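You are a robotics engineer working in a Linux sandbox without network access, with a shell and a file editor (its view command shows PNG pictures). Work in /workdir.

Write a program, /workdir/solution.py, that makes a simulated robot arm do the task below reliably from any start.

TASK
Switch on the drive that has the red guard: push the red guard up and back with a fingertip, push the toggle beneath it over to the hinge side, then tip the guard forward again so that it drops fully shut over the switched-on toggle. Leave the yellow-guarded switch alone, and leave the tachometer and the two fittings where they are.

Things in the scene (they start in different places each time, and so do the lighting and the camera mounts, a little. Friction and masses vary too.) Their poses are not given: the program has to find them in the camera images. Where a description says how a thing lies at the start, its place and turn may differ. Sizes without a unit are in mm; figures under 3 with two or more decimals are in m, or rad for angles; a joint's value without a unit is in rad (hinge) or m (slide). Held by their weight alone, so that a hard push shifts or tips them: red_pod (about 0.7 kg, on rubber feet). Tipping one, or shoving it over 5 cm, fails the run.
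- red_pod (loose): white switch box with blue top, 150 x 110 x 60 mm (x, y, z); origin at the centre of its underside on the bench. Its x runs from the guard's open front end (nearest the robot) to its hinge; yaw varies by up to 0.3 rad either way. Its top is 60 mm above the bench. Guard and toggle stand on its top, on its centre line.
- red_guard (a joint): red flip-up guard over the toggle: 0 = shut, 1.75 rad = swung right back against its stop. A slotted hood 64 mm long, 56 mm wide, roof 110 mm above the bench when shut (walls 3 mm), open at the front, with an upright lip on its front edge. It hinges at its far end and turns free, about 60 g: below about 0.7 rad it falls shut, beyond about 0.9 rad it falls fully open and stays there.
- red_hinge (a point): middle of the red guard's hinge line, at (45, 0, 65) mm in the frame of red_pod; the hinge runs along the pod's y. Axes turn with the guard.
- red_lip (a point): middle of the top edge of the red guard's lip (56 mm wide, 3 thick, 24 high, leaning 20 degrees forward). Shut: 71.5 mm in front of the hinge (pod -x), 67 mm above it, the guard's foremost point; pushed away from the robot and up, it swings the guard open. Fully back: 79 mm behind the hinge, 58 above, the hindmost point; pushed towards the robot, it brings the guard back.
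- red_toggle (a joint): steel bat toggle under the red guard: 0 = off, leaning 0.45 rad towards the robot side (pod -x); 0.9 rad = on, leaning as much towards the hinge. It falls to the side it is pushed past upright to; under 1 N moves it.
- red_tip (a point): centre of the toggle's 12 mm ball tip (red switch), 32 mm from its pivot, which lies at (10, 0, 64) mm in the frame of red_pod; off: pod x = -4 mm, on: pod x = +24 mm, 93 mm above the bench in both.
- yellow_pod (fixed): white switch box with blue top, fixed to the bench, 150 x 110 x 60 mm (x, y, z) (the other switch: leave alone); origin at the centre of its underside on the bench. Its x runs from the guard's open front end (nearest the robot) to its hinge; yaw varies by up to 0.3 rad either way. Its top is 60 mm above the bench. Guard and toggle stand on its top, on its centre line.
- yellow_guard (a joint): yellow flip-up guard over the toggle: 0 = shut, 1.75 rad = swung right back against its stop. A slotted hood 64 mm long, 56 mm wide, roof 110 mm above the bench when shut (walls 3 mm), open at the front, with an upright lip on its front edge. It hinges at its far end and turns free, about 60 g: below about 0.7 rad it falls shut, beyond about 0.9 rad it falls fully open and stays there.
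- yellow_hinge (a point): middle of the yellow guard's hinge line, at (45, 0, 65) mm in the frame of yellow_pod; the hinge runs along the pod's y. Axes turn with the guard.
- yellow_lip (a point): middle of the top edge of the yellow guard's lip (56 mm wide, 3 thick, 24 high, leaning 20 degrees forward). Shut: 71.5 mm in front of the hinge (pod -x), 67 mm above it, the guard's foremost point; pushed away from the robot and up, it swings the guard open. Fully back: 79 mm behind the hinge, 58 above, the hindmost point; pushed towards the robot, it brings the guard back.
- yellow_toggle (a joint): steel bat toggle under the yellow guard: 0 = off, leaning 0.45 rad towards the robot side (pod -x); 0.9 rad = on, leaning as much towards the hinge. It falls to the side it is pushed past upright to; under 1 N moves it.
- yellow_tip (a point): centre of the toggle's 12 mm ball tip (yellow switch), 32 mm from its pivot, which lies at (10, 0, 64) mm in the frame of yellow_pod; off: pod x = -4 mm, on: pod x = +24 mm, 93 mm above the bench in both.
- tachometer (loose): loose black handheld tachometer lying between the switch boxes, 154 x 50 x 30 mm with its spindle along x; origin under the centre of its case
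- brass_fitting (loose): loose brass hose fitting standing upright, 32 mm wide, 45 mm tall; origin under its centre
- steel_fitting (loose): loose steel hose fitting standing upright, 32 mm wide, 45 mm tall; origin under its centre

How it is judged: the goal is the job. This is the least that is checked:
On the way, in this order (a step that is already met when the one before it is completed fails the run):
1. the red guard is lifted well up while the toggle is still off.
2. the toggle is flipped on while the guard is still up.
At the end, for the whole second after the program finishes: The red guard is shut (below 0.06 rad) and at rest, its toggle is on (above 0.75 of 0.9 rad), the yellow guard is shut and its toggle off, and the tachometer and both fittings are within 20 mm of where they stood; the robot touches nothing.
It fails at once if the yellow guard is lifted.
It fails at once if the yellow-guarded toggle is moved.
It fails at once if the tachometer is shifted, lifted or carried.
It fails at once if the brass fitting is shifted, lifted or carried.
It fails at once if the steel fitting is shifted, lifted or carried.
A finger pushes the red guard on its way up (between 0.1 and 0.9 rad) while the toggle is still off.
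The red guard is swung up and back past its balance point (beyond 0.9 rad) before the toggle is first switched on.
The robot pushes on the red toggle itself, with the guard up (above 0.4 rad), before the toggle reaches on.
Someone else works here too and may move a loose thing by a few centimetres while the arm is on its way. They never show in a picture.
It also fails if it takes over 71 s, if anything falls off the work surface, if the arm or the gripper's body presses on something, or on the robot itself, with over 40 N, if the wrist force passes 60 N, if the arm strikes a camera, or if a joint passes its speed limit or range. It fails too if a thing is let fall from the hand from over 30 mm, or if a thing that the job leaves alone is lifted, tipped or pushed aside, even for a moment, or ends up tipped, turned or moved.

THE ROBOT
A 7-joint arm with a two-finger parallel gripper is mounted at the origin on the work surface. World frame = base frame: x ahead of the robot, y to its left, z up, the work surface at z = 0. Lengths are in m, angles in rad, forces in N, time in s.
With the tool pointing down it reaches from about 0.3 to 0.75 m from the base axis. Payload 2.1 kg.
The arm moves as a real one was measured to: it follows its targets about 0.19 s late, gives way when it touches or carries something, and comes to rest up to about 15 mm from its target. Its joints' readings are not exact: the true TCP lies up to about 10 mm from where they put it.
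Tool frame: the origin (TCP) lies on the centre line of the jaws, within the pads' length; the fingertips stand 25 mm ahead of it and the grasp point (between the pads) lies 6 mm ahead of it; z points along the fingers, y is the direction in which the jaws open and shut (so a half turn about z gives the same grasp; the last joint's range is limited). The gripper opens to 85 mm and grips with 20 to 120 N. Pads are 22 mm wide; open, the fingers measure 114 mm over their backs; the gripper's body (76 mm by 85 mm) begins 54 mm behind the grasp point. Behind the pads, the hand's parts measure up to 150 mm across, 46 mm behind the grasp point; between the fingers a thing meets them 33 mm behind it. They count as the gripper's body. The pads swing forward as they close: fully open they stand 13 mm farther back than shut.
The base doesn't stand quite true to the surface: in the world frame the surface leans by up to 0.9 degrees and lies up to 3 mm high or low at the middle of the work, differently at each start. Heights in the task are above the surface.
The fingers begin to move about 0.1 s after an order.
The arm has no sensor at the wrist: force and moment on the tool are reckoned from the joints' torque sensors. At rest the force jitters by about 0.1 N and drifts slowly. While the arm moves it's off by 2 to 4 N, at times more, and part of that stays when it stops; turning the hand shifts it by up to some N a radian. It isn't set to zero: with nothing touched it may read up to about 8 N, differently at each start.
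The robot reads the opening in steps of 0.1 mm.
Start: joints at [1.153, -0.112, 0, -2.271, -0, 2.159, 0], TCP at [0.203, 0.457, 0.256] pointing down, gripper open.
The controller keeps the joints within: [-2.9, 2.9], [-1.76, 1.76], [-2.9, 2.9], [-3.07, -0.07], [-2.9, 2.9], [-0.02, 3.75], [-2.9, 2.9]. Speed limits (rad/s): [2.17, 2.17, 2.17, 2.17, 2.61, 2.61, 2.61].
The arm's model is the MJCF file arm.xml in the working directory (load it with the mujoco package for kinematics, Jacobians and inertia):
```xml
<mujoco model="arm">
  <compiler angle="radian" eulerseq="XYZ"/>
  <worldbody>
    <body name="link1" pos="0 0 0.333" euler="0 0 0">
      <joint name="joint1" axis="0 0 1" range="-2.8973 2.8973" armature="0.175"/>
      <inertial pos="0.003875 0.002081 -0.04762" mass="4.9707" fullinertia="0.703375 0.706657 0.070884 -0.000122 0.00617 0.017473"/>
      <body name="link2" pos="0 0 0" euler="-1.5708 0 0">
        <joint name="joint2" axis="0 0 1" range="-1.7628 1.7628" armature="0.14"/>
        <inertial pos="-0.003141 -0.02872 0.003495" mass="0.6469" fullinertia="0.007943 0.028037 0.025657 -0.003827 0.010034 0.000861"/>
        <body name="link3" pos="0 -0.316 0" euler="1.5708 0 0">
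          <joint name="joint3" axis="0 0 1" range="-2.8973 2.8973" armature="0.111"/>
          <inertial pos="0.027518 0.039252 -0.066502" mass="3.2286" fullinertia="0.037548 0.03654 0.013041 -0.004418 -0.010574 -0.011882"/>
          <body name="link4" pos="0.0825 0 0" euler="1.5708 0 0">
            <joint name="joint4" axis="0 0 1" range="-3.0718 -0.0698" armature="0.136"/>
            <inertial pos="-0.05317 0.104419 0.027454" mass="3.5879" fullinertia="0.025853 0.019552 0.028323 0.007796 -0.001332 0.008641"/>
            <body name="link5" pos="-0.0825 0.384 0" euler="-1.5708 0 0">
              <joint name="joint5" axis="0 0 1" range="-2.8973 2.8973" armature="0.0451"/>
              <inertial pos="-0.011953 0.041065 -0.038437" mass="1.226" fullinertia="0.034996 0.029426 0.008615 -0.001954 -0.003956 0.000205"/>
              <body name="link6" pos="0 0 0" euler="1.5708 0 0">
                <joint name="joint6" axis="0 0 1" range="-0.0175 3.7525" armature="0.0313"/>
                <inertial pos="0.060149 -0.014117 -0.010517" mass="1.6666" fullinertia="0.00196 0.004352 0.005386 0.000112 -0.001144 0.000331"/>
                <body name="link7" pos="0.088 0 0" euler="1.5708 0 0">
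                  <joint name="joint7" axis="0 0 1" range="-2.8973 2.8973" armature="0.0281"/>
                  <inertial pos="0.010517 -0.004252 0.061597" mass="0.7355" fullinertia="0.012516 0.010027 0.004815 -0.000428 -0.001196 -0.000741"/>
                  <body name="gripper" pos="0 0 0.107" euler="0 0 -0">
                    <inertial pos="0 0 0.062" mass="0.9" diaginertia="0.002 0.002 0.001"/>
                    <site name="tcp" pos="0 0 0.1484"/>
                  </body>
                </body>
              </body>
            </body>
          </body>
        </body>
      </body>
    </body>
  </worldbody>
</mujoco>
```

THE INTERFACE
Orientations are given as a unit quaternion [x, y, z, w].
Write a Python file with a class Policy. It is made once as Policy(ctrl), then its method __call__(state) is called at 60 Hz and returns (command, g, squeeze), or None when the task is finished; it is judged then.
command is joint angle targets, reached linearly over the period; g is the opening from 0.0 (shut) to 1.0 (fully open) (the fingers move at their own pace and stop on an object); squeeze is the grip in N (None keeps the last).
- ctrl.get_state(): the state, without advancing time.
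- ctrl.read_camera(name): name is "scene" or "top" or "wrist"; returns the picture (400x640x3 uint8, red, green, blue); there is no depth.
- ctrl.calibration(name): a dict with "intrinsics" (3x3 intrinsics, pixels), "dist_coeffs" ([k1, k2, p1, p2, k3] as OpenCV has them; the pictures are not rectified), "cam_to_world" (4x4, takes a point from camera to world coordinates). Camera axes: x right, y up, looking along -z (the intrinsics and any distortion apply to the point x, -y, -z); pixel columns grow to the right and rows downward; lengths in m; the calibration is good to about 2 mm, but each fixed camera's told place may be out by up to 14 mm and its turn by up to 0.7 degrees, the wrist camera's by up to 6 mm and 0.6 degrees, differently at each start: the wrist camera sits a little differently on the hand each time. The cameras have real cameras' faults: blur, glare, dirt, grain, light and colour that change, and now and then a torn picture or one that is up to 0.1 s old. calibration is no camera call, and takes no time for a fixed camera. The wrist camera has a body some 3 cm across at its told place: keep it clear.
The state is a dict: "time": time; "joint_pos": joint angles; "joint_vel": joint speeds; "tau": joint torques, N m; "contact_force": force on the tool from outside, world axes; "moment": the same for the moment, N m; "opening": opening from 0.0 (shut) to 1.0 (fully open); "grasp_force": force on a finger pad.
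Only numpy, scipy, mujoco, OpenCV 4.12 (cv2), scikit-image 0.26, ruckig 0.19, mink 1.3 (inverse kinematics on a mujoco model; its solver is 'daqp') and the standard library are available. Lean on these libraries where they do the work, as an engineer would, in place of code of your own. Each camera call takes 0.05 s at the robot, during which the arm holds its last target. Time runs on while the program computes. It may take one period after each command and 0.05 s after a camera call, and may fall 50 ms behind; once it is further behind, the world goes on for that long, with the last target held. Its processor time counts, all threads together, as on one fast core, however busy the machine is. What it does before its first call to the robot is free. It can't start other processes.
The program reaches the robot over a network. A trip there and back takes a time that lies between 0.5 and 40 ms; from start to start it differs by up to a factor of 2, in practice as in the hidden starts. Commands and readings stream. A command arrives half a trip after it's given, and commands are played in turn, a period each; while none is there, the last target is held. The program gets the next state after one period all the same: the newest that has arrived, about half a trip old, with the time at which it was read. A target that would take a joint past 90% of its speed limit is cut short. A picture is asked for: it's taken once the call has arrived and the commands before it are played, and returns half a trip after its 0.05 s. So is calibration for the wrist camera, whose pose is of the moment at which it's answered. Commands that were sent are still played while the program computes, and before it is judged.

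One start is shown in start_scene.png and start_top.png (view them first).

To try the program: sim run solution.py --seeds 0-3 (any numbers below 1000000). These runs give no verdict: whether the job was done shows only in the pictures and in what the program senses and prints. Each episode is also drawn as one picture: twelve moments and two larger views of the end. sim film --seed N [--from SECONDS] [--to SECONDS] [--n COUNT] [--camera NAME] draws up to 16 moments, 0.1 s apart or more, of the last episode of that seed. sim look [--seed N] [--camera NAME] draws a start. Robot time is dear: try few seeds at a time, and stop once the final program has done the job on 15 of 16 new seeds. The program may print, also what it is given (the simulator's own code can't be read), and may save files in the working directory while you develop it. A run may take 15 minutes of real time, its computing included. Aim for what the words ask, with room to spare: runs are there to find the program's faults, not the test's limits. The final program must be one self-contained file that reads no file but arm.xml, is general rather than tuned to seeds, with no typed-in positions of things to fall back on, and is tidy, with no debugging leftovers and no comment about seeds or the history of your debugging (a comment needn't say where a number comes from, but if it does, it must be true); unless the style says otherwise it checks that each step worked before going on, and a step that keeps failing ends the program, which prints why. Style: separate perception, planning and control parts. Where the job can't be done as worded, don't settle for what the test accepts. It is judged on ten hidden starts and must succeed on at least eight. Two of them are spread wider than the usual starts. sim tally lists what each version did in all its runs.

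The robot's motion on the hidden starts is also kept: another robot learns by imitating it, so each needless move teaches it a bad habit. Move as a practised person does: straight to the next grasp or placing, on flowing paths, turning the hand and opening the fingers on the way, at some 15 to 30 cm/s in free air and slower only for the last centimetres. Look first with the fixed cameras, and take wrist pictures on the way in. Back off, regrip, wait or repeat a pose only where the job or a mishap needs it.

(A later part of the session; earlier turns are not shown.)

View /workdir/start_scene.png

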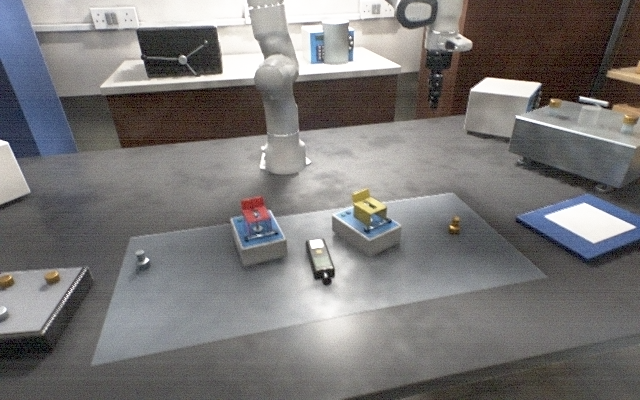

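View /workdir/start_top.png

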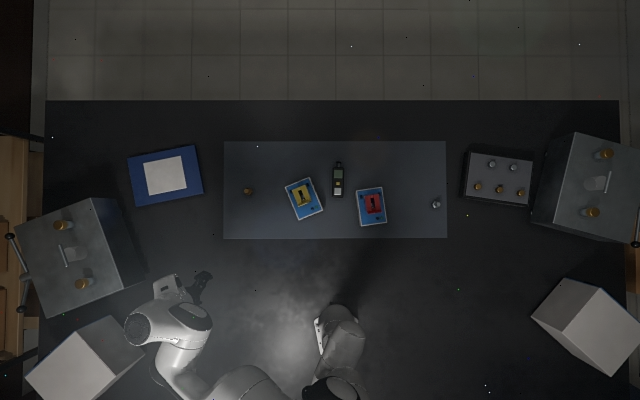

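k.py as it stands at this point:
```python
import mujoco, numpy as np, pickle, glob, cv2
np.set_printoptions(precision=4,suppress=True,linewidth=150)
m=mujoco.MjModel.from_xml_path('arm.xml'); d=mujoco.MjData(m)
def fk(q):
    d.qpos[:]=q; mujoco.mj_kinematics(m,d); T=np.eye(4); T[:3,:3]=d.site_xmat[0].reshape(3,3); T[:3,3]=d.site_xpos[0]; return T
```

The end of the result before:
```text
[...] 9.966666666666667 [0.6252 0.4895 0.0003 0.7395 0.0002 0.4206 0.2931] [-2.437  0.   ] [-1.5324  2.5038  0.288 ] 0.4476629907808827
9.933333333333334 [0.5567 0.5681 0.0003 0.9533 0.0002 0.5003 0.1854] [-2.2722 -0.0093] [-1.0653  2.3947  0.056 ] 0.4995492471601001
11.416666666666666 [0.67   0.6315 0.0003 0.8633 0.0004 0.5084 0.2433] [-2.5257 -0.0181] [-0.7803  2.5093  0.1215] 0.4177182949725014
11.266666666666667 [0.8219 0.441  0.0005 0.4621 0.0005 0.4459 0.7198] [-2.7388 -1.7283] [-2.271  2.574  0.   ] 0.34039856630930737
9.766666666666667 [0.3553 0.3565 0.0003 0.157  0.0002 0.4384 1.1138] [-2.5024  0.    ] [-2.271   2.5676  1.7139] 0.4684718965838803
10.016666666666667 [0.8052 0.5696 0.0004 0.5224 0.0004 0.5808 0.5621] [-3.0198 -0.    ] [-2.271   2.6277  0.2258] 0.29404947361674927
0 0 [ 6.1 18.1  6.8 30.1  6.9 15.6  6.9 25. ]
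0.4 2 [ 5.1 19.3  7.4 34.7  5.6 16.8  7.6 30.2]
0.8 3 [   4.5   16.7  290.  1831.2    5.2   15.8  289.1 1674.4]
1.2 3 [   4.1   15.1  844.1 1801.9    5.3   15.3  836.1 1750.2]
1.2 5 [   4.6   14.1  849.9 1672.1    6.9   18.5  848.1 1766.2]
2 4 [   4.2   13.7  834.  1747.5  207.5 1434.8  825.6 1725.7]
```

```bash
cd /workdir; cat > probe2.py <<'E'
import numpy as np, pickle
class Policy:
    def __init__(s, ctrl): s.c=ctrl; s.g=s.run()
    def __call__(s, st): s.st=st; return next(s.g,None)
    def run(s):
        L=[]; q0=s.st['joint_pos'].copy(); q=q0.copy(); r=np.random.default_rng(0)
        for k in range(12):
            tg=q0+(r.uniform(-.08,.08,7) if k>3 else .08*np.eye(7)[[0,1,3,5][:k+1]].sum(0))
            for i in range(45 if k<4 else 30):
                q=q+np.clip(tg-q,-.02,.02); L.append((s.st,q)); yield q,1.,20
        pickle.dump({'log':L},open('data/step.pkl','wb'))
E
sim run probe2.py --seeds 3; python -c "
from k import *
L=pickle.load(open('data/step.pkl','rb'))['log']; q0=L[0][0]['joint_pos']
for s,c in L[:30]+L[45:75]+L[90:120:2]+L[135:165:2]: print(round(s['time'],3),np.int32((c-q0)*1e3),((s['joint_pos']-q0)*1e3).round(1),(s['tau']-L[0][0]['tau']).round(1))
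"
```

```text
seed 3: ran (8.31 s)
  peaks (forces smoothed over 0.04 s; joint_speed as a share of its limit): {'wrist_N': 5.68, 'joint_speed': 0.34}
seed 3 drawn, picture: /workdir/pics/film_6_3.png
1 run
0.0 [20  0  0  0  0  0  0] [0. 0. 0. 0. 0. 0. 0.] [0. 0. 0. 0. 0. 0. 0.]
0.017 [40  0  0  0  0  0  0] [ 0. -0.  0.  0.  0.  0. -0.] [ 0. -0. -0.  0. -0. -0. -0.]
0.033 [60  0  0  0  0  0  0] [-0.  0.  0. -0. -0.  0. -0.] [-0. -0.  0.  0. -0. -0. -0.]
0.05 [80  0  0  0  0  0  0] [ 0. -0.  0. -0. -0.  0. -0.] [-0.  -0.1 -0.1  0.1 -0.  -0.  -0. ]
0.067 [80  0  0  0  0  0  0] [-0. -0.  0.  0. -0. -0. -0.] [-0.   0.  -0.1 -0.  -0.   0.  -0. ]
0.083 [80  0  0  0  0  0  0] [ 0.  0.  0.  0. -0. -0. -0.] [ 1.4 -0.1  1.   0.1  0.   0.1 -0.2]
0.1 [80  0  0  0  0  0  0] [ 0.3 -0.   0.   0.  -0.  -0.  -0. ] [ 4.  -0.3  3.   0.4  0.   0.1 -0.4]
0.117 [80  0  0  0  0  0  0] [ 1.2  0.   0.  -0.  -0.   0.  -0.3] [ 6.2 -0.6  4.7  0.6  0.   0.2 -0.5]
0.133 [80  0  0  0  0  0  0] [ 3.   0.   0.  -0.  -0.   0.  -1.2] [ 7.9 -0.5  6.1  0.6  0.1  0.2 -0.5]
0.15 [80  0  0  0  0  0  0] [ 6.   0.  -0.  -0.  -0.   0.  -2.7] [ 7.8 -0.4  6.   0.6  0.2  0.2 -0.4]
0.167 [80  0  0  0  0  0  0] [10.  -0.  -0.  -0.  -0.  -0.  -4.1] [ 6.5 -0.6  5.3  1.   0.2  0.3 -0.3]
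0.183 [80  0  0  0  0  0  0] [15.1 -0.  -0.   0.  -0.   0.  -4.6] [ 4.6 -0.7  3.8  1.   0.1  0.3 -0.2]
0.2 [80  0  0  0  0  0  0] [20.8 -0.  -0.  -0.  -0.   0.  -4.6] [ 3.2 -0.2  2.8  0.5  0.1  0.3 -0.1]
0.217 [80  0  0  0  0  0  0] [26.9  0.  -0.  -0.  -0.   0.  -4.6] [ 1.1 -0.7  1.1  0.8  0.1  0.3  0.1]
0.233 [80  0  0  0  0  0  0] [33.1 -0.   0.   0.  -0.   0.  -4.6] [ 0.5 -0.6  0.7  0.3  0.1  0.   0.1]
0.25 [80  0  0  0  0  0  0] [39.3 -0.   0.1  0.  -0.  -0.  -4.6] [-0.7 -0.6 -0.3  0.6  0.1  0.2  0.2]
0.267 [80  0  0  0  0  0  0] [45.2 -0.   0.3  0.  -0.   0.  -4.6] [-0.1 -0.1  0.3 -0.   0.2 -0.   0.2]
0.283 [80  0  0  0  0  0  0] [50.7 -0.   0.5 -0.  -0.   0.  -4.6] [-0.4 -0.2  0.1  0.2  0.2  0.   0.3]
0.3 [80  0  0  0  0  0  0] [55.7 -0.   0.7  0.  -0.   0.  -4.6] [-0.9 -1.  -0.4  1.1  0.2  0.3  0.3]
0.317 [80  0  0  0  0  0  0] [60.3 -0.   1.   0.  -0.   0.  -4.6] [-0.7 -0.9 -0.2  0.8  0.3  0.2  0.2]
0.333 [80  0  0  0  0  0  0] [64.3  0.   1.2 -0.  -0.  -0.  -4.6] [-0.7 -0.1 -0.1  0.5  0.2  0.2  0.3]
0.35 [80  0  0  0  0  0  0] [67.9 -0.   1.3 -0.  -0.  -0.  -4.6] [-0.5 -1.1 -0.   1.3  0.3  0.4  0.2]
0.367 [80  0  0  0  0  0  0] [70.9  0.   1.4 -0.  -0.   0.  -4.6] [-1.  -1.4 -0.5  1.7  0.2  0.6  0.3]
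0.383 [80  0  0  0  0  0  0] [73.4 -0.   1.4 -0.  -0.   0.  -4.6] [-0.9 -1.2 -0.4  1.5  0.2  0.4  0.2]
0.4 [80  0  0  0  0  0  0] [75.4 -0.   1.4  0.  -0.   0.  -4.6] [-0.5 -1.1 -0.2  1.4  0.2  0.4  0.2]
0.417 [80  0  0  0  0  0  0] [77.  -0.   1.4  0.  -0.  -0.  -4.6] [-0.6 -1.1 -0.4  1.3  0.1  0.3  0.2]
0.433 [80  0  0  0  0  0  0] [78.  -0.   1.4 -0.  -0.  -0.  -4.6] [-0.2 -1.1 -0.2  1.3  0.2  0.4  0.1]
0.45 [80  0  0  0  0  0  0] [78.7  0.   1.4 -0.  -0.  -0.  -4.6] [-0.1 -1.1 -0.   1.4  0.1  0.4  0.1]
0.467 [80  0  0  0  0  0  0] [79.1 -0.   1.4  0.  -0.   0.  -4.6] [ 0.2 -1.2  0.2  1.5  0.1  0.5  0. ]
0.483 [80  0  0  0  0  0  0] [79.1 -0.   1.4 -0.  -0.   0.  -4.6] [ 0.4 -1.1  0.3  1.4  0.1  0.4  0. ]
0.75 [80 20  0  0  0  0  0] [79.1 -0.  -0.7 -0.  -0.   0.  -4.6] [ 0.7 -1.1  0.7  1.7  0.1  0.5  0. ]
0.767 [80 40  0  0  0  0  0] [79.1 -0.  -0.7  0.  -0.  -0.  -4.6] [ 0.6 -1.2  0.6  1.7  0.1  0.5 -0. ]
0.783 [80 60  0  0  0  0  0] [79.1  0.  -0.7  0.  -0.   0.  -4.6] [ 0.6 -1.2  0.6  1.7  0.1  0.6  0.1]
0.8 [80 80  0  0  0  0  0] [79.1 -0.  -0.7 -0.  -0.   0.  -4.6] [ 0.6 -1.2  0.6  1.7  0.1  0.6 -0. ]
0.817 [80 80  0  0  0  0  0] [79.1 -0.  -0.7 -0.  -0.  -0.  -4.6] [ 0.7 -1.1  0.6  1.6  0.1  0.6  0. ]
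0.833 [80 80  0  0  0  0  0] [79.1  0.  -0.7  0.  -0.   0.  -4.6] [0.6 0.2 0.6 0.7 0.1 0.3 0.1]
0.85 [80 80  0  0  0  0  0] [79.1  0.2 -0.7 -0.1 -0.  -0.  -4.6] [ 0.6  2.9  0.6 -1.1  0.1 -0.3  0. ]
0.867 [80 80  0  0  0  0  0] [79.1  0.7 -0.7 -0.3 -0.   0.  -4.6] [ 0.7  5.2  0.6 -2.6  0.1 -0.7  0. ]
0.883 [80 80  0  0  0  0  0] [79.1  1.8 -0.7 -0.7 -0.  -0.  -4.6] [ 0.7  7.1  0.7 -3.8  0.1 -1.1  0. ]
0.9 [80 80  0  0  0  0  0] [79.1  3.5 -0.7 -1.4 -0.  -0.  -4.6] [ 0.5  7.1  0.5 -3.7  0.  -1.   0.1]
0.917 [80 80  0  0  0  0  0] [79.1  6.1 -0.7 -2.3 -0.  -0.  -4.6] [ 0.4  5.4  0.4 -2.6  0.1 -0.7  0. ]
0.933 [80 80  0  0  0  0  0] [79.1  9.3 -0.7 -3.5 -0.  -0.1 -4.6] [ 0.5  3.7  0.5 -1.5  0.1 -0.4  0. ]
0.95 [80 80  0  0  0  0  0] [79.1 13.1 -0.7 -4.7  0.  -0.  -4.6] [ 0.4  2.8  0.4 -1.2  0.  -0.3  0. ]
0.967 [80 80  0  0  0  0  0] [79.1 17.3 -0.7 -5.8 -0.  -0.1 -4.6] [ 0.3  1.7  0.3 -0.7  0.  -0.1  0. ]
0.983 [80 80  0  0  0  0  0] [79.1 21.9 -0.7 -6.8 -0.  -0.1 -4.6] [ 0.3  0.8  0.3 -0.3  0.  -0.  -0. ]
1.0 [80 80  0  0  0  0  0] [79.1 26.6 -0.7 -7.7 -0.  -0.  -4.6] [ 0.4 -0.4  0.4  0.4  0.   0.2  0.1]
1.017 [80 80  0  0  0  0  0] [79.1 31.5 -0.7 -8.3 -0.  -0.1 -4.6] [ 0.4 -1.6  0.4  1.3  0.1  0.5  0. ]
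1.033 [80 80  0  0  0  0  0] [79.1 36.4 -0.7 -8.6 -0.  -0.1 -4.6] [ 0.7 -2.3  0.7  1.5  0.   0.6  0. ]
1.05 [80 80  0  0  0  0  0] [79.1 41.1 -0.7 -8.8 -0.  -0.1 -4.6] [ 0.6 -2.7  0.6  1.4  0.   0.6  0. ]
1.067 [80 80  0  0  0  0  0] [79.1 45.8 -0.7 -8.8 -0.  -0.1 -4.6] [ 0.4 -3.2  0.4  1.7  0.1  0.7 -0. ]
1.083 [80 80  0  0  0  0  0] [79.1 50.1 -0.7 -8.8 -0.  -0.1 -4.6] [-0.2 -3.2 -0.2  1.6 -0.   0.7  0.1]
1.1 [80 80  0  0  0  0  0] [79.1 54.  -0.7 -8.8 -0.  -0.1 -4.6] [-0.1 -3.4 -0.1  1.5 -0.   0.6  0. ]
1.117 [80 80  0  0  0  0  0] [79.1 57.6 -0.7 -8.8 -0.  -0.  -4.6] [ 0.7 -3.6  0.6  1.4  0.1  0.5  0. ]
1.133 [80 80  0  0  0  0  0] [79.1 60.8 -0.7 -8.8 -0.  -0.1 -4.6] [ 0.8 -3.8  0.9  1.5  0.1  0.5  0. ]
1.15 [80 80  0  0  0  0  0] [79.1 63.6 -0.7 -8.8 -0.  -0.1 -4.6] [ 0.7 -3.9  0.7  1.7  0.   0.6 -0.1]
1.167 [80 80  0  0  0  0  0] [79.1 66.1 -0.7 -8.8 -0.  -0.  -4.6] [ 0.5 -4.1  0.5  1.8  0.1  0.6  0. ]
1.183 [80 80  0  0  0  0  0] [79.1 68.1 -0.7 -8.8 -0.  -0.  -4.6] [ 0.1 -4.   0.2  2.   0.   0.7  0. ]
1.2 [80 80  0  0  0  0  0] [79.1 69.9 -0.7 -8.8 -0.  -0.1 -4.6] [-0.1 -4.1 -0.1  2.2 -0.   0.8  0.1]
1.217 [80 80  0  0  0  0  0] [79.1 71.2 -0.7 -8.8 -0.  -0.  -4.6] [ 0.2 -3.7  0.2  2.1 -0.   0.8  0. ]
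1.233 [80 80  0  0  0  0  0] [79.1 72.3 -0.7 -8.8 -0.  -0.  -4.6] [ 0.2 -3.4  0.2  1.8 -0.   0.7  0.1]
1.5 [80 80  0 20  0  0  0] [79.1 73.8 -0.7 -7.1 -0.  -0.1 -4.6] [ 0.2 -2.6  0.2  1.2 -0.   0.5  0. ]
1.533 [80 80  0 60  0  0  0] [79.1 73.8 -0.7 -7.  -0.  -0.  -4.6] [ 0.2 -2.6  0.3  1.3 -0.   0.6  0. ]
1.567 [80 80  0 80  0  0  0] [79.1 73.8 -0.7 -6.8 -0.  -0.  -4.6] [ 0.2 -2.6  0.2  1.3 -0.   0.5  0.1]
1.6 [80 80  0 80  0  0  0] [79.1 73.8 -0.7 -6.2 -0.  -0.  -4.6] [ 0.2 -5.2  0.3  5.2 -0.   1.6  0. ]
1.633 [80 80  0 80  0  0  0] [79.1 73.8 -0.7 -2.8 -0.   1.2 -4.6] [-0.1 -8.  -0.   8.6 -0.   2.4  0.1]
1.667 [80 80  0 80  0  0  0] [79.1 73.8 -0.7  5.3 -0.   4.5 -4.6] [-0.6 -7.2 -0.6  6.4 -0.1  1.6  0.2]
1.7 [80 80  0 80  0  0  0] [79.1 73.8 -0.7 17.4 -0.   5.7 -4.6] [-0.6 -4.8 -0.5  3.1 -0.1  1.   0.1]
1.733 [80 80  0 80  0  0  0] [79.1 73.8 -0.7 30.9 -0.   5.7 -4.6] [ 0.4 -2.9  0.5  0.9  0.   0.5 -0. ]
1.767 [80 80  0 80  0  0  0] [79.1 73.8 -0.7 43.6 -0.   5.7 -4.6] [ 0.7 -2.2  0.8 -0.4  0.1 -0.1  0. ]
1.8 [80 80  0 80  0  0  0] [79.1 73.7 -0.7 54.5 -0.   5.7 -4.6] [ 0.7 -2.4  0.7 -0.   0.   0.1  0. ]
1.833 [80 80  0 80  0  0  0] [79.1 73.7 -0.7 63.1 -0.   5.7 -4.6] [ 0.4 -2.6  0.4  0.1  0.   0.1  0.1]
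1.867 [80 80  0 80  0  0  0] [79.1 73.7 -0.7 69.3 -0.   5.7 -4.6] [ 0.9 -2.8  1.   0.4  0.1  0.1  0. ]
1.9 [80 80  0 80  0  0  0] [79.1 73.7 -0.7 73.4 -0.   5.7 -4.6] [ 0.5 -3.   0.6  0.8  0.1  0.1  0. ]
1.933 [80 80  0 80  0  0  0] [79.1 73.7 -0.7 75.7 -0.   5.7 -4.6] [ 0.4 -3.2  0.4  1.3 -0.   0.3  0. ]
1.967 [80 80  0 80  0  0  0] [79.1 73.7 -0.7 76.7 -0.   5.7 -4.6] [ 0.8 -3.5  0.9  1.9  0.1  0.5  0.1]
2.25 [80 80  0 80  0 20  0] [79.1 73.8 -0.7 76.7 -0.   5.7 -4.6] [ 0.6 -3.7  0.6  2.2  0.1  0.5 -0. ]
2.283 [80 80  0 80  0 60  0] [79.1 73.8 -0.7 76.8 -0.   5.7 -4.6] [ 0.6 -3.7  0.6  2.2  0.1  0.5 -0. ]
2.317 [80 80  0 80  0 80  0] [79.1 73.8 -0.7 76.7 -0.   5.7 -4.6] [ 0.6 -3.7  0.6  2.2  0.   0.6  0. ]
2.35 [80 80  0 80  0 80  0] [79.1 73.8 -0.7 76.8 -0.   5.9 -4.6] [ 0.6 -4.6  0.6  3.4  0.1  1.8  0. ]
2.383 [80 80  0 80  0 80  0] [79.1 73.8 -0.7 76.8 -0.  10.8 -4.6] [ 0.8 -4.7  0.8  3.8  0.1  2.5  0. ]
2.417 [80 80  0 80  0 80  0] [79.1 73.9 -0.7 76.8 -0.  23.8 -4.6] [ 0.9 -4.   0.9  2.8  0.1  1.5 -0. ]
2.45 [80 80  0 80  0 80  0] [79.1 73.9 -0.7 76.9 -0.  37.9 -4.6] [ 0.7 -4.4  0.8  2.8  0.   1.2  0. ]
2.483 [80 80  0 80  0 80  0] [79.1 73.9 -0.7 77.1 -0.  48.4 -4.6] [ 0.7 -4.4  0.7  3.2  0.   1.4  0. ]
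2.517 [80 80  0 80  0 80  0] [79.1 73.9 -0.7 77.4 -0.  55.3 -4.6] [ 0.5 -3.9  0.6  2.4  0.   1.2  0. ]
2.55 [80 80  0 80  0 80  0] [79.1 73.9 -0.7 77.6 -0.  59.7 -4.6] [ 0.5 -3.7  0.5  2.2  0.   1.2  0. ]
2.583 [80 80  0 80  0 80  0] [79.1 73.9 -0.7 77.6 -0.  62.4 -4.6] [ 0.3 -3.8  0.3  2.3  0.   1.3  0. ]
2.617 [80 80  0 80  0 80  0] [79.1 73.9 -0.7 77.6 -0.  64.2 -4.6] [ 0.1 -3.7  0.1  2.2 -0.   1.2  0. ]
2.65 [80 80  0 80  0 80  0] [79.1 73.9 -0.7 77.7 -0.  65.1 -4.6] [ 0.  -3.8  0.   2.4 -0.1  1.3  0.1]
2.683 [80 80  0 80  0 80  0] [79.1 73.9 -0.7 77.7 -0.  65.7 -4.6] [-0.1 -3.9 -0.   2.5 -0.1  1.4  0. ]
2.717 [80 80  0 80  0 80  0] [79.1 73.9 -0.7 77.7 -0.  66.1 -4.6] [-0.1 -4.  -0.   2.6 -0.   1.4  0. ]
```

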